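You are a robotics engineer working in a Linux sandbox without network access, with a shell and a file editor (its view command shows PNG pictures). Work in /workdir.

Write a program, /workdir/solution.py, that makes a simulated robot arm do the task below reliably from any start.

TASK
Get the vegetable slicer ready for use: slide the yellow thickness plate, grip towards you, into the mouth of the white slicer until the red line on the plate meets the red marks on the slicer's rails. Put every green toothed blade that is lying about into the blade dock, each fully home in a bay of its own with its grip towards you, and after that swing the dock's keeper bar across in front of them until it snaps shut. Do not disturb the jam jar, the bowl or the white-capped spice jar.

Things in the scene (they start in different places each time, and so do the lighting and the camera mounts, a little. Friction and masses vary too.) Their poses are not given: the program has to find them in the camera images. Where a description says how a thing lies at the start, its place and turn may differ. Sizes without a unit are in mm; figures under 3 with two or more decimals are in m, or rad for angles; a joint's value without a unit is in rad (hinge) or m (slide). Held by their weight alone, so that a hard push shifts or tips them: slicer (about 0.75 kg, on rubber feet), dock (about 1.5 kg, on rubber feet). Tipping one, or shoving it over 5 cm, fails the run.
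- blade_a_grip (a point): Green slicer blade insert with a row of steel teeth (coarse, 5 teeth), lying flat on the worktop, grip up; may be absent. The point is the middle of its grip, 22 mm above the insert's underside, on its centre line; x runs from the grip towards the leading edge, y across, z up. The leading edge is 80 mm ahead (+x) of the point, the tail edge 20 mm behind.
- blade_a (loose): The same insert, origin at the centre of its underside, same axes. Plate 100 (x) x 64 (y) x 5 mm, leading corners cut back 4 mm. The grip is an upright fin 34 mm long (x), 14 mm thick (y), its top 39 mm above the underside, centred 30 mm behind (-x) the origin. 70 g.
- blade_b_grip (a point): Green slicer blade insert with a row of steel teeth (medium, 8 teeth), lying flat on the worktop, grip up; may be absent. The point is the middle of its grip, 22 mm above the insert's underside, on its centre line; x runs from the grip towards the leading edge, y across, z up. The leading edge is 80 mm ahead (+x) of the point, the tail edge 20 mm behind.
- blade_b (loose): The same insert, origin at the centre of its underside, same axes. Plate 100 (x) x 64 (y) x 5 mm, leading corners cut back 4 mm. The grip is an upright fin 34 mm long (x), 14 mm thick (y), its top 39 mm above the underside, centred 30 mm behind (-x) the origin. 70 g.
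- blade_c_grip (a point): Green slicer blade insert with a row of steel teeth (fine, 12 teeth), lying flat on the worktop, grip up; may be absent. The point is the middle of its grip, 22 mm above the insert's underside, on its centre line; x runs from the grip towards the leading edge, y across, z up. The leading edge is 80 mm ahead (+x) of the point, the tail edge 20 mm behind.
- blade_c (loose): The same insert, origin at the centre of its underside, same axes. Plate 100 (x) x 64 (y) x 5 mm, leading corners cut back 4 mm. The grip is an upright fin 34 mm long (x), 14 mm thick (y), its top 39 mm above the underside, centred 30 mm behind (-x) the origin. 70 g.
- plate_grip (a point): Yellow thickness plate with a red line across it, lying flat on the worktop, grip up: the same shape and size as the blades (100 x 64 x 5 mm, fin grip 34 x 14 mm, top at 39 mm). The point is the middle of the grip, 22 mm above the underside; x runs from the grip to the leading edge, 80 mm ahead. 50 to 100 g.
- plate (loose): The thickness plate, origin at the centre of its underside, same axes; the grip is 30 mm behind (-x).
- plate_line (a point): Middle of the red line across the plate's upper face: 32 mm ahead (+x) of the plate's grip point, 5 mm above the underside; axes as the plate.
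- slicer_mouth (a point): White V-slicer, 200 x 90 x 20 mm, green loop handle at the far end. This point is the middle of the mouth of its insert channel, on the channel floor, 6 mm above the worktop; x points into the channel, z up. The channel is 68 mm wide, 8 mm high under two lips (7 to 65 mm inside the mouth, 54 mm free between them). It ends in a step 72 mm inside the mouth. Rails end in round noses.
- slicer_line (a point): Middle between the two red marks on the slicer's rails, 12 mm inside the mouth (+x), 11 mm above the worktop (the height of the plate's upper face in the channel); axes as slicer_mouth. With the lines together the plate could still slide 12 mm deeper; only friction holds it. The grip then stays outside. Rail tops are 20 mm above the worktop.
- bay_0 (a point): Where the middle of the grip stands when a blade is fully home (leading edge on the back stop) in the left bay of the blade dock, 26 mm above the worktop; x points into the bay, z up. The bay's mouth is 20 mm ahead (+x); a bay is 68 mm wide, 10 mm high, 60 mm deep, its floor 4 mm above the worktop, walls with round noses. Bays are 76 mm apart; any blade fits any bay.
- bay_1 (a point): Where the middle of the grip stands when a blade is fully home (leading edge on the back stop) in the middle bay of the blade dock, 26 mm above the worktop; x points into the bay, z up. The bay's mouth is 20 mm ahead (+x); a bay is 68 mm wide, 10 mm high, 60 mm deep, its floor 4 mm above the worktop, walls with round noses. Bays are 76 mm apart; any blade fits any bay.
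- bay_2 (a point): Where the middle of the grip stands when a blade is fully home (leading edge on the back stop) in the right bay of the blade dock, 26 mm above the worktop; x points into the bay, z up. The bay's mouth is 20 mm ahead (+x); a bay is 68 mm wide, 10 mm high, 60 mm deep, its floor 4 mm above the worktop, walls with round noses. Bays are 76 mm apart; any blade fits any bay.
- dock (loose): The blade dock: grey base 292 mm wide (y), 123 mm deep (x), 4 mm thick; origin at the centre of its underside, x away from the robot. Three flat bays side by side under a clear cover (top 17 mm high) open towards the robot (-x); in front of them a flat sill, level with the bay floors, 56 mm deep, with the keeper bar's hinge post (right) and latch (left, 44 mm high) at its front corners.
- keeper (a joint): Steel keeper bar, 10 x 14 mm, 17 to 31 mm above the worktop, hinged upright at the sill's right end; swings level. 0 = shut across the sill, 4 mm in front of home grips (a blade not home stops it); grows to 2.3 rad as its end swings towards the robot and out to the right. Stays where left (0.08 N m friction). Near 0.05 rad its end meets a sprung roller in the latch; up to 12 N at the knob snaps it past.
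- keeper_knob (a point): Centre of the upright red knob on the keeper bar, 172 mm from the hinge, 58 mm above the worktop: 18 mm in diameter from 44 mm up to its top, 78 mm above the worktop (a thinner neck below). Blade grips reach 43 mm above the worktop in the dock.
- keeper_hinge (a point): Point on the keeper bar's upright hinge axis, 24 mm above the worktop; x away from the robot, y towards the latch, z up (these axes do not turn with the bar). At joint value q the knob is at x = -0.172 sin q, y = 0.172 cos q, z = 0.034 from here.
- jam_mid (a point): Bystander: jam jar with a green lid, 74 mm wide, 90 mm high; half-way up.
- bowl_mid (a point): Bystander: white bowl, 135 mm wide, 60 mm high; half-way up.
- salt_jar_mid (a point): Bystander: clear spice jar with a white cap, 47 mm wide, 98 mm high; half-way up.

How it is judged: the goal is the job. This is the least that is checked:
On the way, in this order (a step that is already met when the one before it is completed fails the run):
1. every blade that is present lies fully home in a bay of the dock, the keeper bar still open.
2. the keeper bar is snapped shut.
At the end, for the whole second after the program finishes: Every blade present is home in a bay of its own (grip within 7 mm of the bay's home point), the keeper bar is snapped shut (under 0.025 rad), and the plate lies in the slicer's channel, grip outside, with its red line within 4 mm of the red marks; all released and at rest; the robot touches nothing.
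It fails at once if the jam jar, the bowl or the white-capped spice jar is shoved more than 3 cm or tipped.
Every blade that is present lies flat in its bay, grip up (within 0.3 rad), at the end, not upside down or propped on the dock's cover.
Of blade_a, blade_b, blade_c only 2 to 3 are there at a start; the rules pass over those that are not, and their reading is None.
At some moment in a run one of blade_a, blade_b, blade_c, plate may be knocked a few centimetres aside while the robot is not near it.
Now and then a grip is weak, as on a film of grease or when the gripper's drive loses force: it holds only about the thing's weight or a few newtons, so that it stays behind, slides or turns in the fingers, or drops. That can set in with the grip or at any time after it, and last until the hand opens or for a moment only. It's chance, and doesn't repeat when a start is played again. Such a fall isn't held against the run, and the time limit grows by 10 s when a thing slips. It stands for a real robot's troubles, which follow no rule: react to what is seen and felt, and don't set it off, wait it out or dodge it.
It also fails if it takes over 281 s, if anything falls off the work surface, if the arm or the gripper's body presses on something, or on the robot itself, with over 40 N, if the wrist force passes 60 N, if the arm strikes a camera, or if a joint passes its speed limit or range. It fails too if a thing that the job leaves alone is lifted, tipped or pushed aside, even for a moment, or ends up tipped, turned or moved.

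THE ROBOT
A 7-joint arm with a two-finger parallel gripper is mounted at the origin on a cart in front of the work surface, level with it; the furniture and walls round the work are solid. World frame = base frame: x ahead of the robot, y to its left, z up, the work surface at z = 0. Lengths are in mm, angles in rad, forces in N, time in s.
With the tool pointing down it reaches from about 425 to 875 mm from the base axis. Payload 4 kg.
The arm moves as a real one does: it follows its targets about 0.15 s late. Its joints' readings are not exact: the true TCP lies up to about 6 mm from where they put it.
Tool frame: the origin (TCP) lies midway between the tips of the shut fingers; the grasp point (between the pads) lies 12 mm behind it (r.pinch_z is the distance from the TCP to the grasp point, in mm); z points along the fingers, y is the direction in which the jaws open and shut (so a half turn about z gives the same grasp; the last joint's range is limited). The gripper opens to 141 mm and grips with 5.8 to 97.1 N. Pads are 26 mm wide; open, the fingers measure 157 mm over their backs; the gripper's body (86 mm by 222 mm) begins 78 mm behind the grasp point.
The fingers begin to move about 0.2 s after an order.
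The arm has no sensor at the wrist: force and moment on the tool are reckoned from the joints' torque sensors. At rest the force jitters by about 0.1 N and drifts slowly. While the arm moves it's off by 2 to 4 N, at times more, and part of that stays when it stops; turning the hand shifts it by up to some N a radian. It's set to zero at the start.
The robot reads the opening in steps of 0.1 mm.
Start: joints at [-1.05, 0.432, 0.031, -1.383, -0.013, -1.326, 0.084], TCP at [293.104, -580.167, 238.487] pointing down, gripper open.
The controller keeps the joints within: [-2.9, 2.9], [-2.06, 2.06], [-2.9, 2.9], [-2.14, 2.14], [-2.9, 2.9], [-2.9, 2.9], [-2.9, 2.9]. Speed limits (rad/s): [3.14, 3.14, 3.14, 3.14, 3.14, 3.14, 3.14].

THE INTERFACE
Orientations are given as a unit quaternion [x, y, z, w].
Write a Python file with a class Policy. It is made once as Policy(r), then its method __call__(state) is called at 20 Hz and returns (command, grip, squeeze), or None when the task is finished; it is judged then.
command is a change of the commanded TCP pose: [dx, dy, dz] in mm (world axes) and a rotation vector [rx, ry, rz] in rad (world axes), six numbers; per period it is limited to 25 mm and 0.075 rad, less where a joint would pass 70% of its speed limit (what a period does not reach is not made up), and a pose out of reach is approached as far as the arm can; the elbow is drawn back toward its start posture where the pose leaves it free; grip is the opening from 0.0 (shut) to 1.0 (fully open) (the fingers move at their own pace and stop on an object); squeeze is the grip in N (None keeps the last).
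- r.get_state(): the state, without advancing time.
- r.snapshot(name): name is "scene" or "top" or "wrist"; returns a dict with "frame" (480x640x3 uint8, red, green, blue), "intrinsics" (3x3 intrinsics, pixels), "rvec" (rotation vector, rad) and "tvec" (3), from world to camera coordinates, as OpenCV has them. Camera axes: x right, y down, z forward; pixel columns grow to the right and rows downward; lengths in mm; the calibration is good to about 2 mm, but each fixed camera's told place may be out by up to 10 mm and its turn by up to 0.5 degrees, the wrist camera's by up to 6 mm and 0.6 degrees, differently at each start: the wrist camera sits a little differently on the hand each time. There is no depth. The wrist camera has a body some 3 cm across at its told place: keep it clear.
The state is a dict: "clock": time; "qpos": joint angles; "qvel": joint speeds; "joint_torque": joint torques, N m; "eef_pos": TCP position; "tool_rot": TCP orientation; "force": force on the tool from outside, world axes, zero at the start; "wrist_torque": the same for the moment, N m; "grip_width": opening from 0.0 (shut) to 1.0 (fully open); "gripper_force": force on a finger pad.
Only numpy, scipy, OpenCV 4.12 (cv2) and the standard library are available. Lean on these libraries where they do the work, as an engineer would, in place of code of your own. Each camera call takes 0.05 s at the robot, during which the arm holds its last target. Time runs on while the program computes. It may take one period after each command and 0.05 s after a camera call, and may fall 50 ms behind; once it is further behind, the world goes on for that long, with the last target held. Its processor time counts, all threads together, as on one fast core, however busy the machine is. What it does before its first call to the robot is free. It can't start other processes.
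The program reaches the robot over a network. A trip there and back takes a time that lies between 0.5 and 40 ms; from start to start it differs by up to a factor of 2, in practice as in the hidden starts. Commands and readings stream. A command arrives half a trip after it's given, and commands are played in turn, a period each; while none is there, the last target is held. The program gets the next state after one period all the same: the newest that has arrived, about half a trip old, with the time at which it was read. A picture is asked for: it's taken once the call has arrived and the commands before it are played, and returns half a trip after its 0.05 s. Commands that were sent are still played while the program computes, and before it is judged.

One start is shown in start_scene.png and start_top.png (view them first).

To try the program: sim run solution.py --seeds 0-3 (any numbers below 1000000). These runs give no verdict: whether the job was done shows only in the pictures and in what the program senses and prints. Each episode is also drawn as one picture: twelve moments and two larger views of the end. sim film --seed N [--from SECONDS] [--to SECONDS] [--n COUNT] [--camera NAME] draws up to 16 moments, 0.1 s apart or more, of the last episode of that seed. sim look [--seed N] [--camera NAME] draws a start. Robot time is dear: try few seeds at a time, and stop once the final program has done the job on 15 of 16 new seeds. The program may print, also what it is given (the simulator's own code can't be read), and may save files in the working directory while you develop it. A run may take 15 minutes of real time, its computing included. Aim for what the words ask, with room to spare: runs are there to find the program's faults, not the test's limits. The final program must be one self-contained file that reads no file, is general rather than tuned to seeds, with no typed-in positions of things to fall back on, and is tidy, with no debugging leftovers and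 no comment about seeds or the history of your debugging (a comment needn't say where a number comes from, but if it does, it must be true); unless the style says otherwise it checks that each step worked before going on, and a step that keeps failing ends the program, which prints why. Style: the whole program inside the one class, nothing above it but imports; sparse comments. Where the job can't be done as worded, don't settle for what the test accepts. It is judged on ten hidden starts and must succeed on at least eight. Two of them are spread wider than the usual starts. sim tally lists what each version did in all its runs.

```bash
cd /workdir; ls -la; sim --help; nproc; python3 -V
```

View /workdir/start_scene.png

View /workdir/start_top.png

```text
total 996
drwxr-xr-x  3 agent agent   4096 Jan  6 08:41 .
drwxr-xr-x 23 root  root    4096 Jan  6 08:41 ..
drwxr-xr-x  2 agent agent   4096 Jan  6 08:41 pics
-rw-r--r--  1 agent agent 595954 Jan  1  1970 start_scene.png
-rw-r--r--  1 agent agent 406019 Jan  1  1970 start_top.png
usage: sim [-h] {run,look,film,tally} ...

positional arguments:
  {run,look,film,tally}

options:
  -h, --help            show this help message and exit
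4
Python 3.13.15
```

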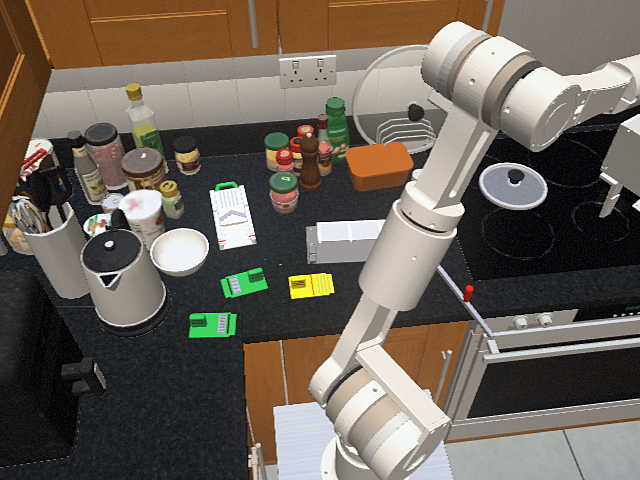

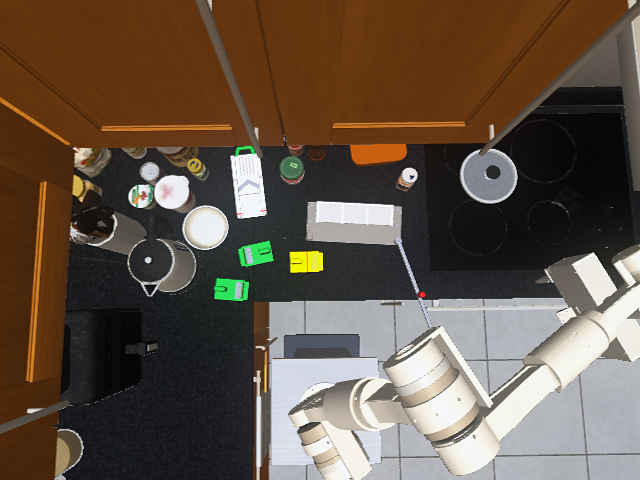

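```bash
cd /workdir; for c in run look film tally; do sim $c --help; done; sim look --seed 1; sim look --seed 1 --camera wrist; ls pics; python3 -c "import matplotlib, PIL"
```

```text
usage: sim run [-h] [--seeds SEEDS] [--film] program

positional arguments:
  program

options:
  -h, --help     show this help message and exit
  --seeds SEEDS
  --film
usage: sim look [-h] [--seed SEED] [--camera CAMERA]

options:
  -h, --help       show this help message and exit
  --seed SEED
  --camera CAMERA
usage: sim film [-h] [--seed SEED] [--from START] [--to STOP] [--n N]
                [--camera CAMERA]

options:
  -h, --help       show this help message and exit
  --seed SEED
  --from START
  --to STOP
  --n N
  --camera CAMERA
usage: sim tally [-h] [program]

positional arguments:
  program

options:
  -h, --help  show this help message and exit
picture: /workdir/pics/look_1.png
picture: /workdir/pics/look_2.png
look_1.png
look_2.png
Traceback (most recent call last):
  File "<string>", line 1, in <module>
    import matplotlib, PIL
ModuleNotFoundError: No module named 'matplotlib'
```

View /workdir/pics/look_1.png

View /workdir/pics/look_2.png

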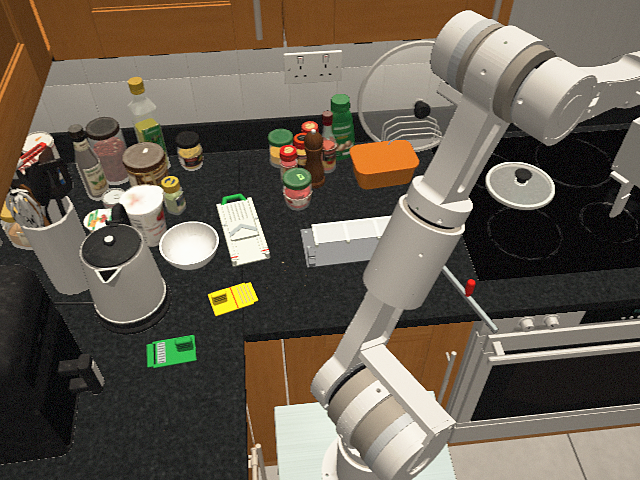

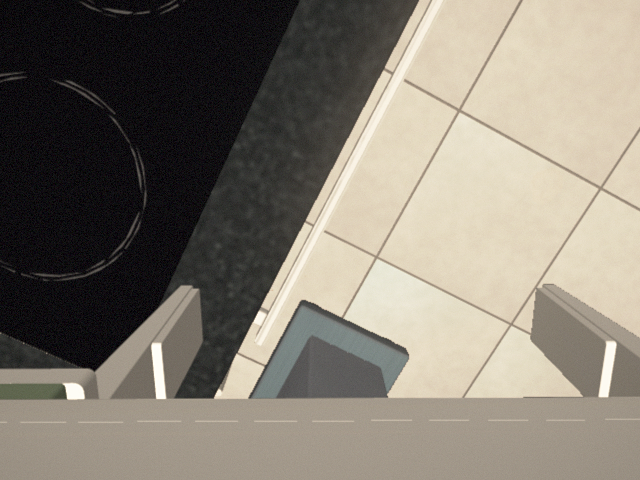

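```bash
cd /workdir; for s in 1 2 3 4 5 6 7 8 9 10 11 12; do sim look --seed $s --camera top; done; python3 -c "
import cv2,numpy as np
im=[cv2.imread(f'pics/look_{i}.png')[120:400,130:530] for i in range(3,15)]
cv2.imwrite('m.png',np.vstack([np.hstack(im[i*4:i*4+4]) for i in range(3)]))"
mkdir -p d; cat > p0.py <<'E'
import numpy as np, cv2, pickle
from scipy.spatial.transform import Rotation as R
class Policy:
    def __init__(s,r):
        s.r=r; np.set_printoptions(precision=3,suppress=True)
        print([a for a in dir(r) if not a.startswith('_')], r.pinch_z)
    def __call__(s,st):
        print(st)
        Rt=R.from_quat(st['tool_rot']).as_matrix();print(Rt)
        for n in ['scene','top','wrist']:
            c=s.r.snapshot(n); Rc=cv2.Rodrigues(np.array(c['rvec']))[0]; p=-Rc.T@np.ravel(c['tvec'])
            print(n,c.keys(),c['intrinsics'],p,Rc.T)
        print(Rt.T@(p-st['eef_pos']),Rt.T@Rc.T)
        return None
E
sim run p0.py --seeds 0
```

View /workdir/m.png

```text
picture: /workdir/pics/look_3.png
picture: /workdir/pics/look_4.png
picture: /workdir/pics/look_5.png
picture: /workdir/pics/look_6.png
picture: /workdir/pics/look_7.png
picture: /workdir/pics/look_8.png
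picture: /workdir/pics/look_9.png
picture: /workdir/pics/look_10.png
picture: /workdir/pics/look_11.png
picture: /workdir/pics/look_12.png
picture: /workdir/pics/look_13.png
picture: /workdir/pics/look_14.png
seed 0: ran (1.47 s)
  peaks (forces smoothed over 0.04 s; joint_speed as a share of its limit): {'wrist_N': 0.02, 'joint_speed': 0.0}
  printed:
    ['IKError', 'get_state', 'pinch_z', 'snapshot'] 11.5
    {'clock': 0.0, 'qpos': array([-1.052,  0.433,  0.034, -1.383, -0.013, -1.323,  0.086]), 'qvel': array([-0.001, -0.001, -0.001,  0.   ,  0.   ,  0.002,  0.   ]), 'joint_torque': array([ -0.252, -44.009,  -1.84 ,  18.807,  -1.615,  -0.108,   0.004]), 'eef_pos': array([ 294.322, -580.764,  238.268]), 'tool_rot': array([ 0.852, -0.524,  0.001, -0.   ]), 'force': array([0., 0., 0.]), 'wrist_torque': array([-0.002, -0.001, -0.003]), 'gripper_force': 0.0, 'grip_width': 0.9996441787645887}
    [[ 0.45  -0.893  0.003]
     [-0.893 -0.45  -0.001]
     [ 0.002 -0.002 -1.   ]]
    scene dict_keys(['frame', 'intrinsics', 'rvec', 'tvec']) [[605.127   0.    320.078]
     [  0.    605.127 240.549]
     [  0.      0.      1.   ]] [-423.646  104.22  1093.411] [[-0.145 -0.742  0.655]
     [-0.989  0.125 -0.078]
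     [-0.024 -0.659 -0.752]]
    top dict_keys(['frame', 'intrinsics', 'rvec', 'tvec']) [[451.336   0.    316.202]
     [  0.    451.336 243.423]
     [  0.      0.      1.   ]] [ 318.04    31.915 1367.555] [[-0.    -0.989  0.146]
     [-1.    -0.    -0.002]
     [ 0.002 -0.146 -0.989]]
    wrist dict_keys(['frame', 'intrinsics', 'rvec', 'tvec']) [[494.866   0.    318.731]
     [  0.    494.866 242.24 ]
     [  0.      0.      1.   ]] [ 351.596 -640.206  434.791] [[-0.893 -0.437 -0.109]
     [-0.45   0.864  0.224]
     [-0.004  0.249 -0.969]]
    [  79.319  -24.691 -196.3  ] [[-0.    -0.968 -0.251]
     [ 1.     0.    -0.002]
     [ 0.002 -0.251  0.968]]
1 run
```

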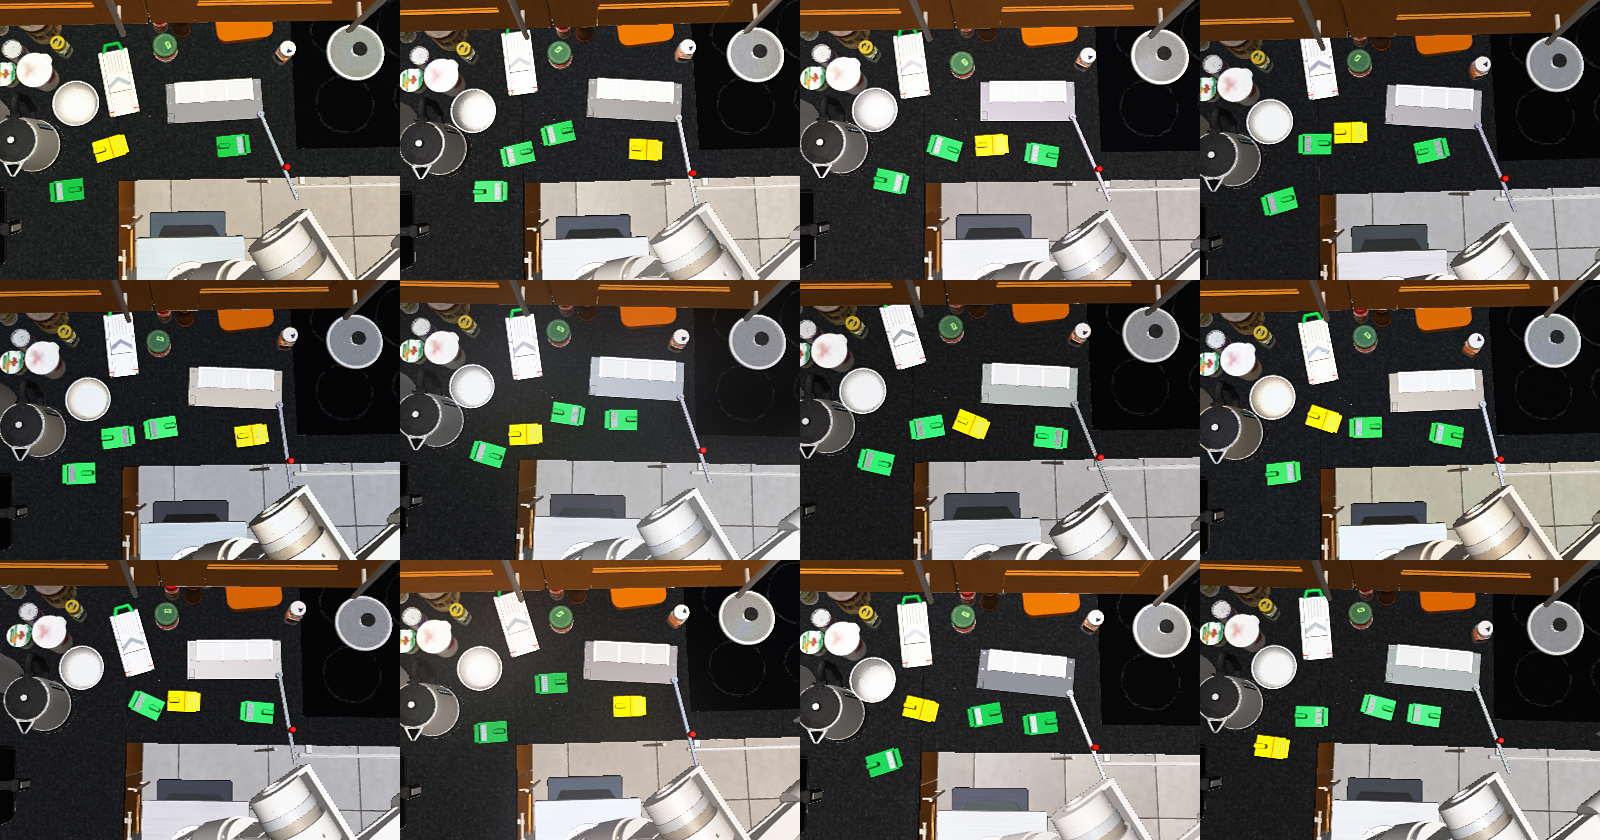

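```bash
cd /workdir; cat > tri.py <<'E'
import numpy as np
np.set_printoptions(precision=0,suppress=True)
S=(605.127,320.08,240.5,np.array([-423.646,104.22,1093.411]),np.array([[-0.145,-0.742,0.655],[-0.989,0.125,-0.078],[-0.024,-0.659,-0.752]]))
T=(451.336,316.2,243.4,np.array([318.04,31.915,1367.555]),np.array([[0,-0.989,0.146],[-1,0,-0.002],[0.002,-0.146,-0.989]]))
def ray(C,u,v): d=C[4]@[(u-C[1])/C[0],(v-C[2])/C[0],1]; return C[3],d/np.linalg.norm(d)
def tri(a,b):
    (p,d),(q,e)=ray(S,*a),ray(T,*b); t=np.linalg.lstsq(np.c_[d,-e],q-p,rcond=None)[0]; return p+t[0]*d,q+t[1]*e
def pl(u,v,z=0): p,d=ray(T,u,v); return p+d*(z-p[2])/d[2]
print('cup',tri((281,53),(284,146))); print('handle',tri((255,47),(258,152)));print('kettle',tri((112,244),(148,260)), 'spout',tri((108,288),(150,296)))
print('lcup',tri((50,68),(73,147)));print('toaster knob',tri((85,372),(147,347)))
print('knob',tri((468,288),(422,294)),'hinge',pl(398,241,24),'slicer',pl(251,217,10),'blades',pl(232,290),pl(256,254),pl(307,262),'bowl',pl(205,227,60),'jam',pl(292,167,90))
print('edge',pl(300,302),pl(253,330))
E
python3 tri.py; python3 -c "
import cv2
a=cv2.imread('start_scene.png');b=cv2.imread('start_top.png');print(a.shape)
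import numpy as np
cv2.imwrite('m.png',np.vstack([cv2.resize(a[160:350,150:500],None,fx=4,fy=4,interpolation=cv2.INTER_CUBIC),cv2.resize(b[140:330,120:470],None,fx=4,fy=4,interpolation=cv2.INTER_CUBIC)]))"
```

View /workdir/m.png

```text
cup (array([658.,  40., 432.]), array([666.,  99., 440.]))
handle (array([633.,  91., 467.]), array([639., 150., 477.]))
kettle (array([448., 431., 164.]), array([449., 474., 180.])) spout (array([355., 439., 138.]), array([355., 475., 151.]))
lcup (array([649., 482., 456.]), array([648., 528., 481.]))
toaster knob (array([215., 492.,  64.]), array([215., 505.,  69.]))
knob (array([ 361., -329.,  -38.]), array([ 367., -300.,  -45.])) hinge [ 524. -217.   24.] slicer [600. 229.  10.] blades [378. 283.   0.] [487. 213.   0.] [463.  57.   0.] bowl [560. 357.  60.] jam [733. 100.  90.]
edge [342.  78.   0.] [259. 217.   0.]
(480, 640, 3)
```

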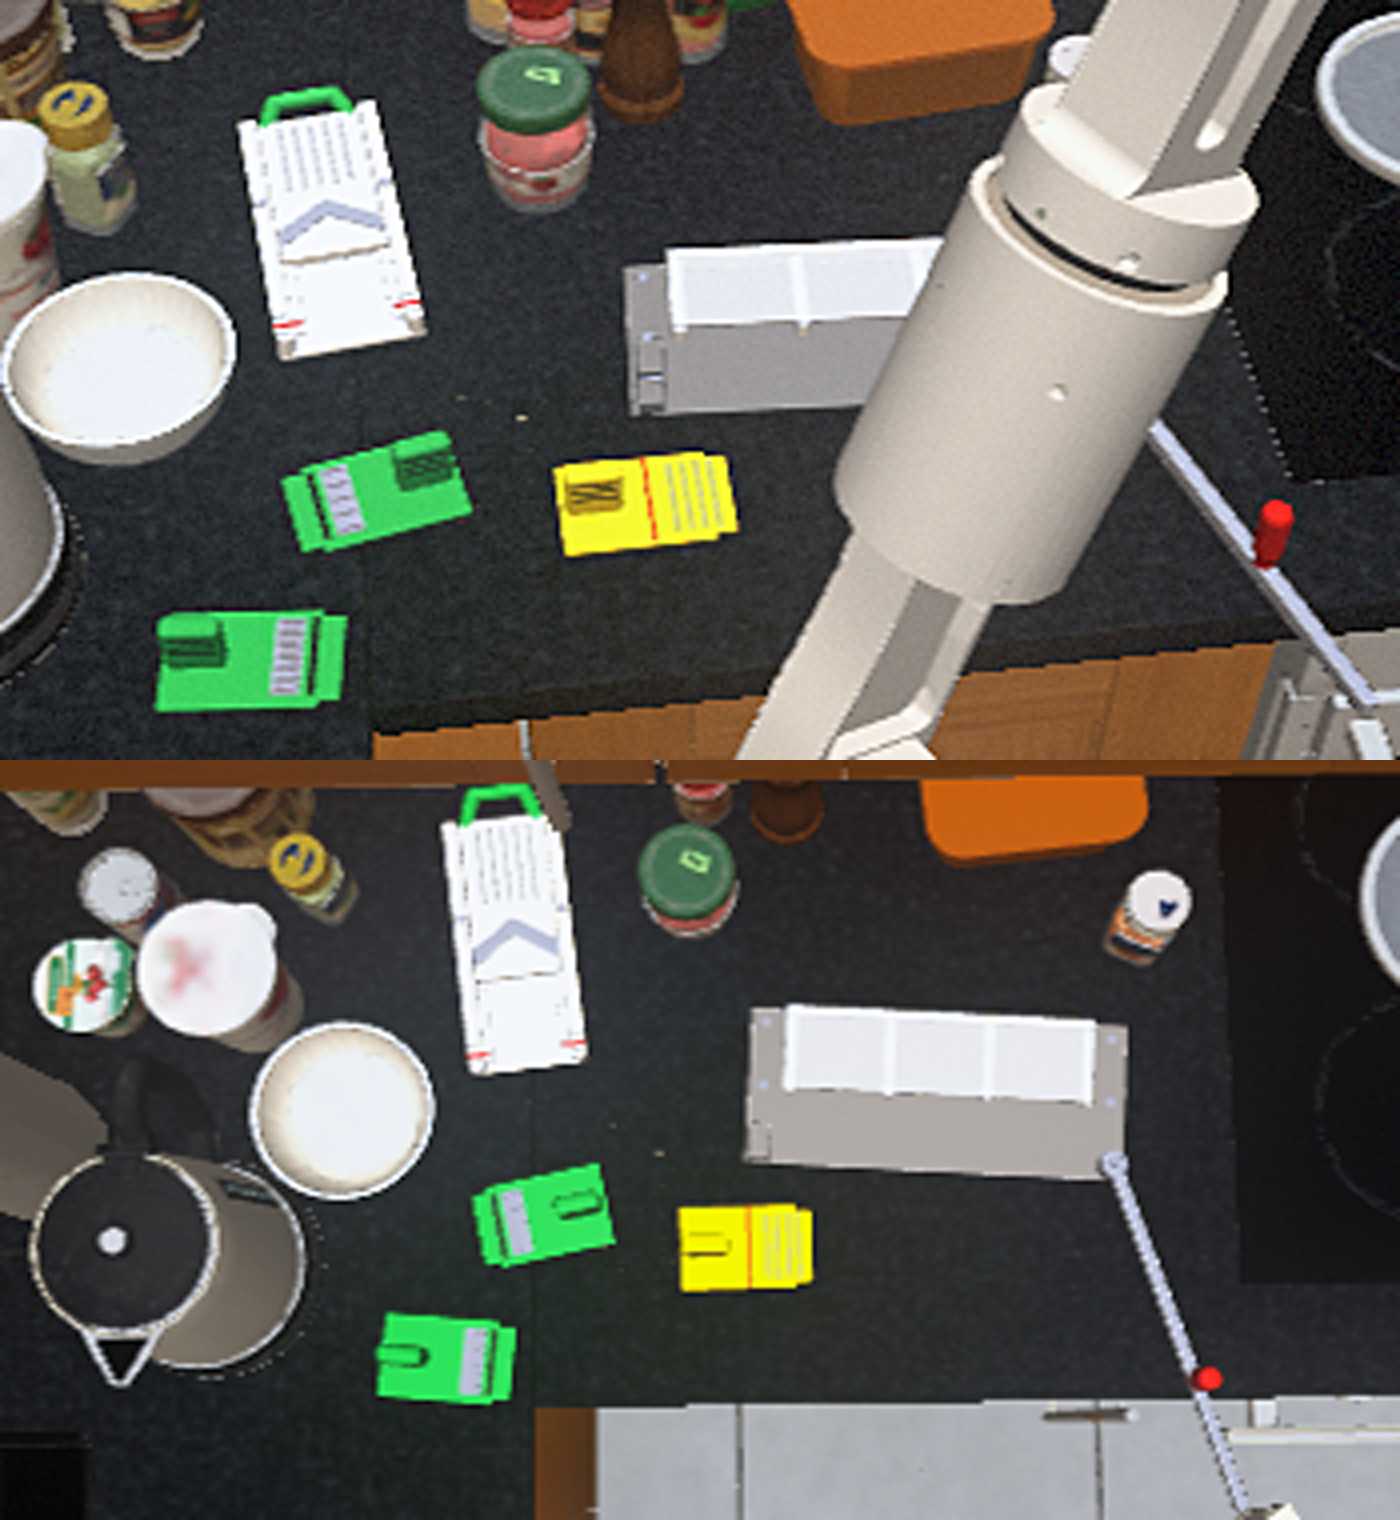

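```bash
cd /workdir; cat > p1.py <<'E'
import numpy as np, cv2, pickle
from scipy.spatial.transform import Rotation as R
def down(yaw,pitch=0,roll=0): return R.from_euler('z',yaw)*R.from_euler('y',pitch)*R.from_euler('x',np.pi+roll)
class Policy:
    def __init__(s,r):
        s.r=r; np.set_printoptions(precision=3,suppress=True); s.g=s.main(); s.log=[]; s.shots=[]; s.grip=1.
    def __call__(s,st):
        s.st=st; s.log.append(st)
        c=next(s.g,None)
        return None if c is None else (c,s.grip,20)
    def mv(s,p,rot,v=200):
        p0=s.st['eef_pos']; r0=R.from_quat(s.st['tool_rot']); d=np.r_[np.array(p)-p0,(rot*r0.inv()).as_rotvec()]
        n=int(max(np.linalg.norm(d[:3])/v,np.linalg.norm(d[3:])/.8)*1.5*20)+4
        t=np.linspace(0,1,n+1); 
        for k in np.diff(3*t*t-2*t**3): yield d*k
        for i in range(10): yield np.zeros(6)
        print(round(s.st['clock'],1),p,s.st['eef_pos']-p,(rot*R.from_quat(s.st['tool_rot']).inv()).as_rotvec(),s.st['qpos'],s.st['force'])
    def shot(s,n='wrist'): s.shots.append((n,s.r.snapshot(n),s.st))
    def main(s):
        s.shot('top');s.shot('scene');s.shot()
        s.grip=.3
        yield from s.mv([420,-280,200],down(-.5)); s.shot()
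        yield from s.mv([500,-100,150],down(0)); s.shot()
        yield from s.mv([520,-100,80],down(0)); s.shot(); s.shot('scene');s.shot('top')
        yield from s.mv([470,60,80],down(0)); s.shot()
        yield from s.mv([470,80,80],down(-1.57)); s.shot()
        yield from s.mv([490,190,80],down(1.57)); s.shot()
        s.grip=0
        yield from s.mv([540,220,80],down(.1)); s.shot();s.shot('scene')
        yield from s.mv([470,0,110],down(0,.3,.2)); s.shot()
        yield from s.mv([470,-150,110],down(.5,-.2,-.3)); s.shot()
        yield from s.mv([350,-170,110],down(0)); s.shot();s.shot('scene')
        pickle.dump((s.log,s.shots),open('d/e0.pkl','wb'))
E
sim run p1.py --seeds 0; python3 -c "
import pickle,cv2,numpy as np
l,s=pickle.load(open('d/e0.pkl','rb'))
w=[c['frame'][...,::-1] for n,c,_ in s if n=='wrist'][1:]
cv2.imwrite('m.png',np.vstack([np.hstack(w[i*3:i*3+3]) for i in range(3)]))
w=[c['frame'][...,::-1] for n,c,_ in s if n!='wrist']
cv2.imwrite('m2.png',np.vstack([np.hstack(w[i*3:i*3+3]) for i in range(2)]))"
```

View /workdir/m.png

View /workdir/m2.png

```text
seed 0: ran (30.94 s)
  peaks (forces smoothed over 0.04 s; joint_speed as a share of its limit): {'wrist_N': 1.79, 'joint_speed': 0.49}
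  printed:
    3.3 [420, -280, 200] [-2.702  1.17   0.545] [ 0.001 -0.003 -0.   ] [-0.57   0.176  0.09  -1.825 -0.02  -1.144  0.027] [-2.606 -0.655 -0.666]
    5.6 [500, -100, 150] [ 1.171 -0.831 -0.481] [-0.    -0.001 -0.001] [-0.21   0.234  0.125 -1.88  -0.034 -1.03  -0.071] [-6.319 -2.406 -0.893]
    6.8 [520, -100, 80] [-1.199  0.21  -0.521] [-0.    -0.002  0.   ] [-0.146  0.355  0.059 -1.903 -0.026 -0.886 -0.075] [-6.524 -0.338 -0.891]
    9.0 [470, 60, 80] [ 0.438 -0.404  0.967] [-0.     0.002  0.001] [ 0.209  0.27   0.021 -2.026 -0.008 -0.844  0.236] [-5.303 -1.616 -0.805]
    12.6 [470, 80, 80] [ 1.303  0.21  -0.44 ] [-0.     0.     0.001] [ 0.509  0.345 -0.291 -1.958  0.129 -0.856  1.72 ] [ 1.944 -0.192 -1.055]
    19.2 [490, 190, 80] [-0.247  0.259  0.131] [-0.    -0.    -0.003] [ 0.372  0.341  0.11  -1.921 -0.047 -0.882 -1.066] [-4.585 -9.222 -0.896]
    22.7 [540, 220, 80] [ 0.945  0.251 -0.956] [ 0.001 -0.001  0.001] [ 0.587  0.487 -0.161 -1.718  0.092 -0.945  0.292] [-5.548 -1.759 -1.491]
    25.3 [470, 0, 110] [-0.298  0.248  0.422] [-0.002  0.001 -0.002] [ 0.019  0.451 -0.084 -1.72   0.228 -1.292 -0.133] [-5.937 -0.595  0.584]
    27.7 [470, -150, 110] [-0.861 -0.172  0.67 ] [-0.002  0.001  0.001] [ 0.587  0.286 -0.778 -2.136  0.169 -0.465 -0.743] [-6.154 -2.33  -2.129]
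    29.5 [350, -170, 110] [ 0.553 -0.516 -0.154] [ 0.002  0.001 -0.001] [ 0.409  0.316 -0.842 -2.046  0.298 -0.902 -0.596] [-5.278 -2.137 -1.406]
seed 0 drawn, picture: /workdir/pics/film_2_0.png
1 run
```

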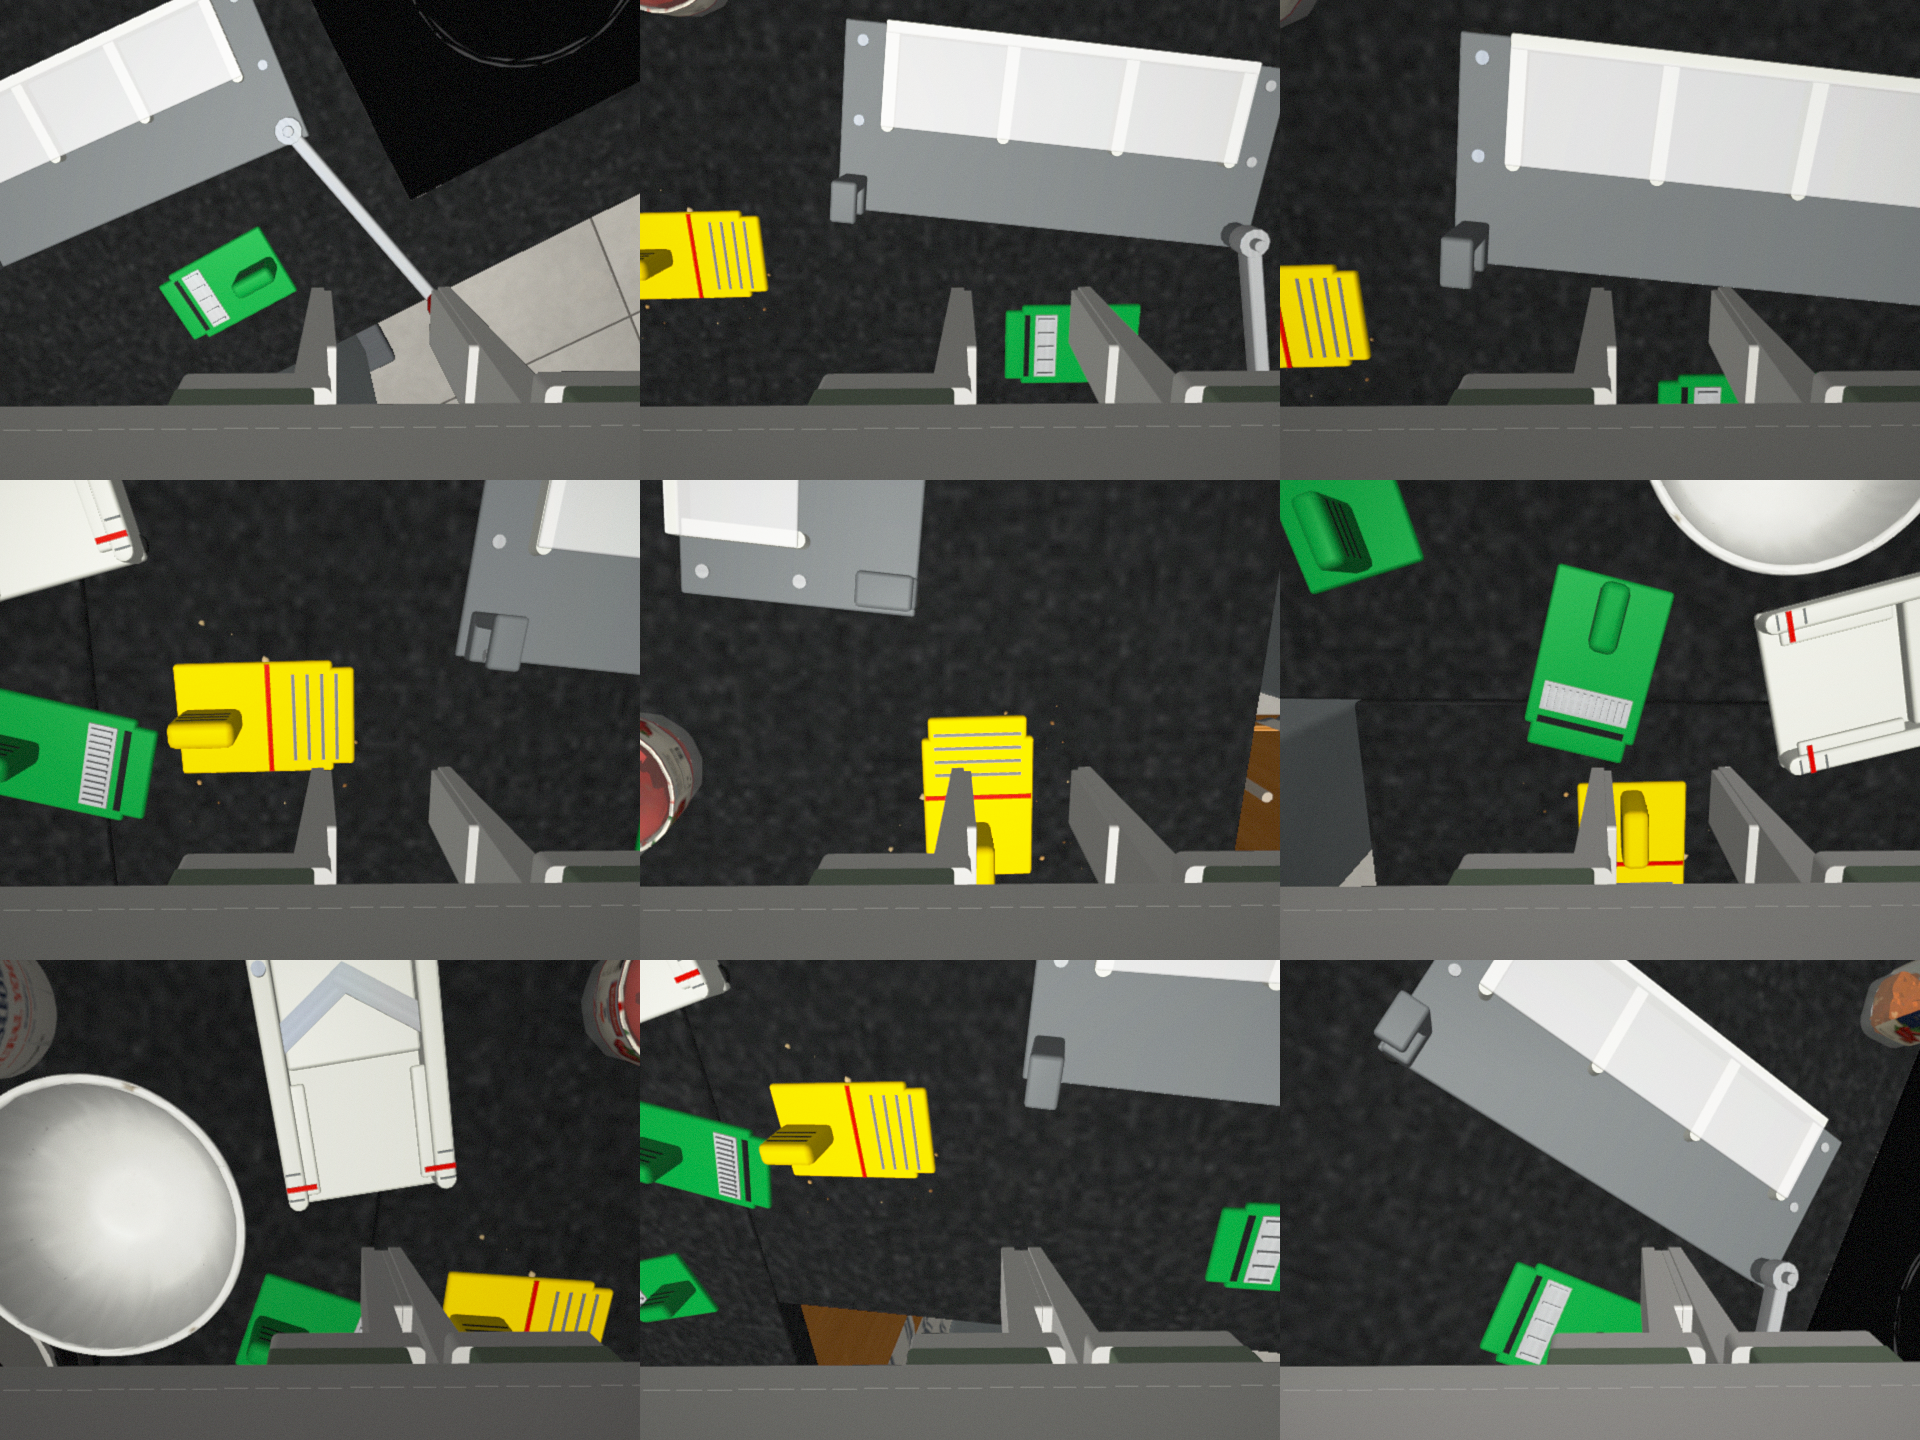

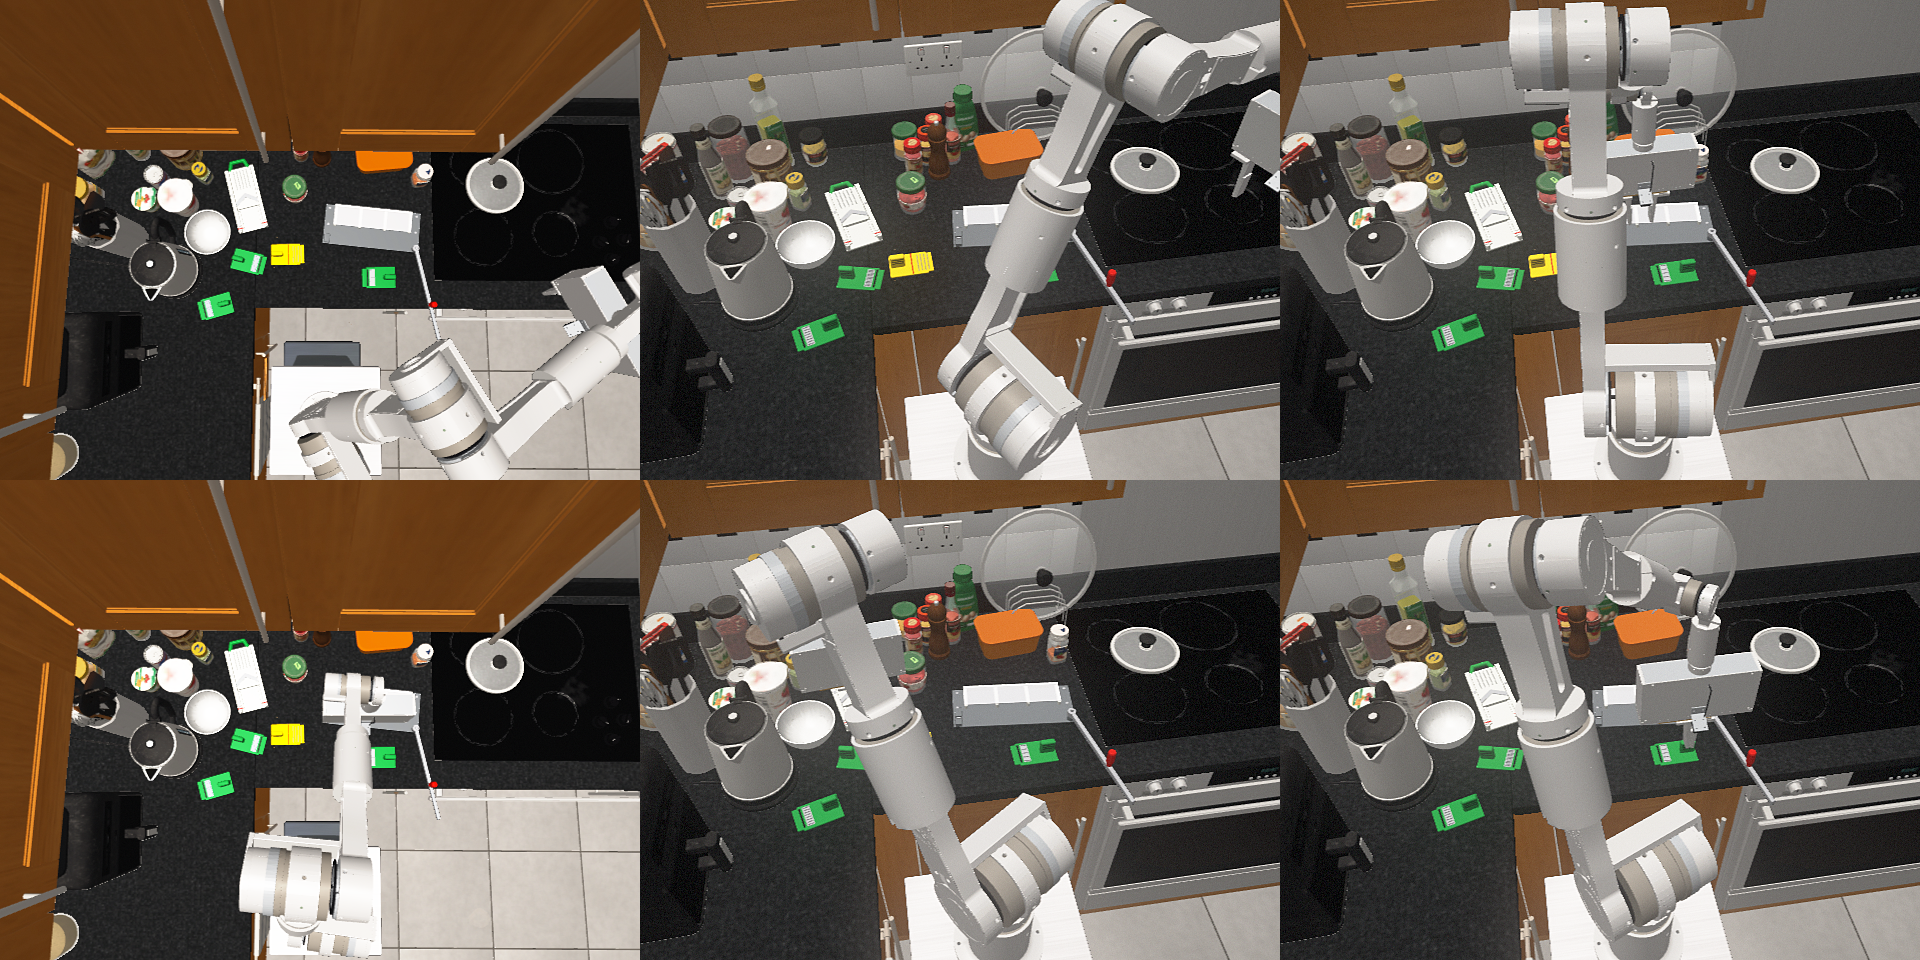

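```bash
cd /workdir; cat > kin.py <<'E'
import pickle,numpy as np,cv2
from scipy.spatial.transform import Rotation as R
from scipy.optimize import least_squares
np.set_printoptions(precision=3,suppress=True,linewidth=150)
l,s=pickle.load(open('d/e0.pkl','rb'))
Q=np.array([x['qpos'] for x in l])[::3];P=np.array([x['eef_pos'] for x in l])[::3];O=R.from_quat([x['tool_rot'] for x in l])[::3]
import itertools
def fk(Q,ax,off):
    r=R.identity(len(Q));p=np.zeros((len(Q),3))
    for i in range(7):
        p=p+r.apply(off[i]); r=r*R.from_rotvec(Q[:,i:i+1]*ax[i])
    return p+r.apply(off[7]),r
best=[]
for sg in itertools.product([1,-1],repeat=7):
    ax=np.array([[0,0,1],[0,1,0]]*4)[:7]*np.array(sg)[:,None]
    _,r=fk(Q,ax,np.zeros((8,3))); e=r.inv()*O; best.append(((e*e.mean().inv()).magnitude().max(),sg,ax,e.mean().as_rotvec()))
best.sort(key=lambda b:b[0]);print(best[0],best[1][:2]);ax=best[0][2]
f=lambda x:np.r_[(fk(Q,ax,x.reshape(8,3))[0]-P).ravel(),1e-4*x]
o=least_squares(f,np.zeros(24));print(o.x.reshape(8,3),np.abs(o.fun).max())
for x in l[100:190:2]: print(x['clock'].__round__(2),x['eef_pos'],x['force'],x['wrist_torque'])
E
python3 kin.py
cat > ortho.py <<'E'
import pickle,numpy as np,cv2
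l,s=pickle.load(open('d/e0.pkl','rb'))
w=[c for n,c,_ in s if n=='wrist'][1:]
z=lambda i,a,b,c,d,k:cv2.resize(w[i]['frame'][c:d,a:b,::-1],None,fx=k,fy=k,interpolation=cv2.INTER_CUBIC)
cv2.imwrite('m.png',np.vstack([np.hstack([z(6,260,480,90,260,4),z(5,460,640,90,310,4)[:680].repeat(1,0)]),np.hstack([z(2,150,410,20,220,4)[:800,:880],z(5,230,410,80,290,4)[:800]])]))
E
python3 ortho.py
```

View /workdir/m.png

```text
(np.float64(4.8061590845537865e-16), (1, 1, 1, -1, 1, -1, 1), array([[ 0,  0,  1],
       [ 0,  1,  0],
       [ 0,  0,  1],
       [ 0, -1,  0],
       [ 0,  0,  1],
       [ 0, -1,  0],
       [ 0,  0,  1]]), array([-0.   , -0.   ,  3.142])) (np.float64(0.5419746717433036), (1, 1, 1, -1, -1, -1, 1))
[[ -0.     -0.    121.39 ]
 [  0.     36.265 121.39 ]
 [ -0.     36.265 256.585]
 [  0.    -33.87  256.585]
 [ -0.    -33.87  221.96 ]
 [  0.    -26.325 221.96 ]
 [  0.    -26.325 180.875]
 [ -0.      0.    180.875]] 0.02565849996085899
5.22 [ 499.417 -100.483  148.584] [-7.084 -2.847  0.612] [-0.456  1.171  0.292]
5.33 [ 500.237 -100.938  148.974] [-6.494 -2.339 -1.022] [-0.419  1.124  0.279]
5.42 [ 500.748 -100.916  149.273] [-6.629 -2.468 -0.338] [-0.414  1.115  0.281]
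5.53 [ 501.063 -100.866  149.46 ] [-6.399 -2.778 -0.597] [-0.463  1.082  0.267]
5.69 [ 501.341 -100.734  149.598] [-6.681 -2.714 -0.846] [-0.48   1.125  0.279]
5.79 [ 501.806 -100.715  148.854] [-6.5   -1.918 -0.376] [-0.335  1.11   0.277]
5.89 [ 503.594 -100.703  144.808] [-5.242 -1.882 -0.098] [-0.342  0.847  0.196]
5.99 [ 507.456 -100.562  136.034] [-5.847 -0.132  0.926] [-0.02   0.985  0.271]
6.09 [ 511.741 -100.041  122.534] [-5.406 -0.449 -2.544] [-0.172  0.965  0.256]
6.19 [514.614 -99.516 107.869] [-4.88  -2.672 -0.154] [-0.423  0.815  0.192]
6.29 [517.163 -99.527  94.758] [-5.094 -0.427 -0.601] [-0.04   0.841  0.229]
6.39 [519.037 -99.513  85.523] [-4.665 -2.    -0.669] [-0.304  0.792  0.21 ]
6.49 [519.975 -99.851  81.626] [-5.849 -1.223  0.483] [-0.154  0.994  0.273]
6.59 [ 520.057 -100.318   80.547] [-5.993 -1.034  0.409] [-0.148  1.017  0.269]
6.69 [ 519.625 -100.125   80.047] [-5.827 -0.351  0.154] [-0.028  0.968  0.252]
6.79 [519.08  -99.879  79.663] [-6.485 -0.439 -0.098] [-0.054  1.099  0.302]
7.06 [519.267 -99.688  79.612] [-6.894 -0.48  -0.728] [-0.108  1.192  0.316]
7.16 [519.471 -99.565  79.807] [-6.761 -0.337 -0.127] [-0.056  1.151  0.316]
7.26 [519.702 -99.112  79.844] [-5.927 -0.36  -1.277] [-0.099  0.988  0.281]
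7.36 [517.932 -95.339  79.297] [-5.969 -2.984 -1.153] [-0.423  1.017  0.255]
7.46 [515.444 -82.634  79.111] [-4.498 -2.105 -1.715] [-0.465  0.778  0.202]
7.56 [511.943 -67.791  79.498] [-4.953 -0.758  0.043] [-0.103  0.852  0.236]
7.66 [507.429 -53.461  79.937] [-4.249 -1.804 -0.881] [-0.333  0.726  0.181]
7.76 [502.504 -38.809  80.246] [-4.322 -1.505 -0.613] [-0.278  0.741  0.192]
7.86 [497.493 -23.573  80.425] [-3.778 -2.63   0.421] [-0.402  0.615  0.147]
7.96 [492.456  -7.857  80.56 ] [-6.951 -2.969 -0.534] [-0.516  1.172  0.276]
8.06 [487.554   7.79   80.674] [-4.092 -1.606 -0.776] [-0.28   0.704  0.172]
8.16 [482.954  23.227  80.764] [-4.676 -2.322 -1.46 ] [-0.449  0.806  0.183]
8.26 [478.93   37.784  80.799] [-5.76  -1.292 -0.539] [-0.307  1.012  0.25 ]
8.36 [475.605  47.807  80.763] [-5.412 -2.616 -0.522] [-0.479  0.904  0.2  ]
8.46 [473.337  55.468  80.721] [-5.14  -1.724 -0.47 ] [-0.352  0.882  0.212]
8.56 [472.116  59.988  80.654] [-5.286 -0.257 -0.418] [-0.098  0.901  0.231]
8.66 [471.66   60.41   80.735] [-5.468 -1.807 -0.953] [-0.333  0.922  0.236]
8.76 [471.245  60.03   80.822] [-4.714 -1.447 -1.221] [-0.306  0.814  0.2  ]
8.86 [470.834  59.734  80.897] [-4.908 -1.305 -0.806] [-0.224  0.841  0.214]
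8.96 [470.438  59.596  80.967] [-5.303 -1.616 -0.805] [-0.294  0.927  0.238]
9.12 [470.458  59.659  81.214] [-5.915 -1.879 -0.694] [-0.363  1.019  0.26 ]
9.22 [470.955  59.88   81.127] [-6.282 -2.161 -0.185] [-0.333  1.063  0.272]
9.32 [471.256  60.12   80.946] [-5.608 -1.413  0.222] [-0.22   0.933  0.244]
9.43 [471.448  60.432  80.788] [-6.258 -2.012 -1.117] [-0.388  1.075  0.271]
9.53 [471.58  60.83  80.68] [-4.583 -2.192 -1.537] [-0.423  0.806  0.183]
9.62 [471.676  61.31   80.615] [-5.354 -1.796 -0.649] [-0.345  0.915  0.214]
9.72 [471.739  61.873  80.57 ] [-4.784 -3.318 -0.871] [-0.589  0.806  0.147]
9.82 [471.81   62.513  80.534] [-4.365 -2.168  0.226] [-0.336  0.739  0.157]
9.93 [471.891  63.232  80.499] [-4.592 -2.234  1.92 ] [-0.282  0.753  0.155]
```

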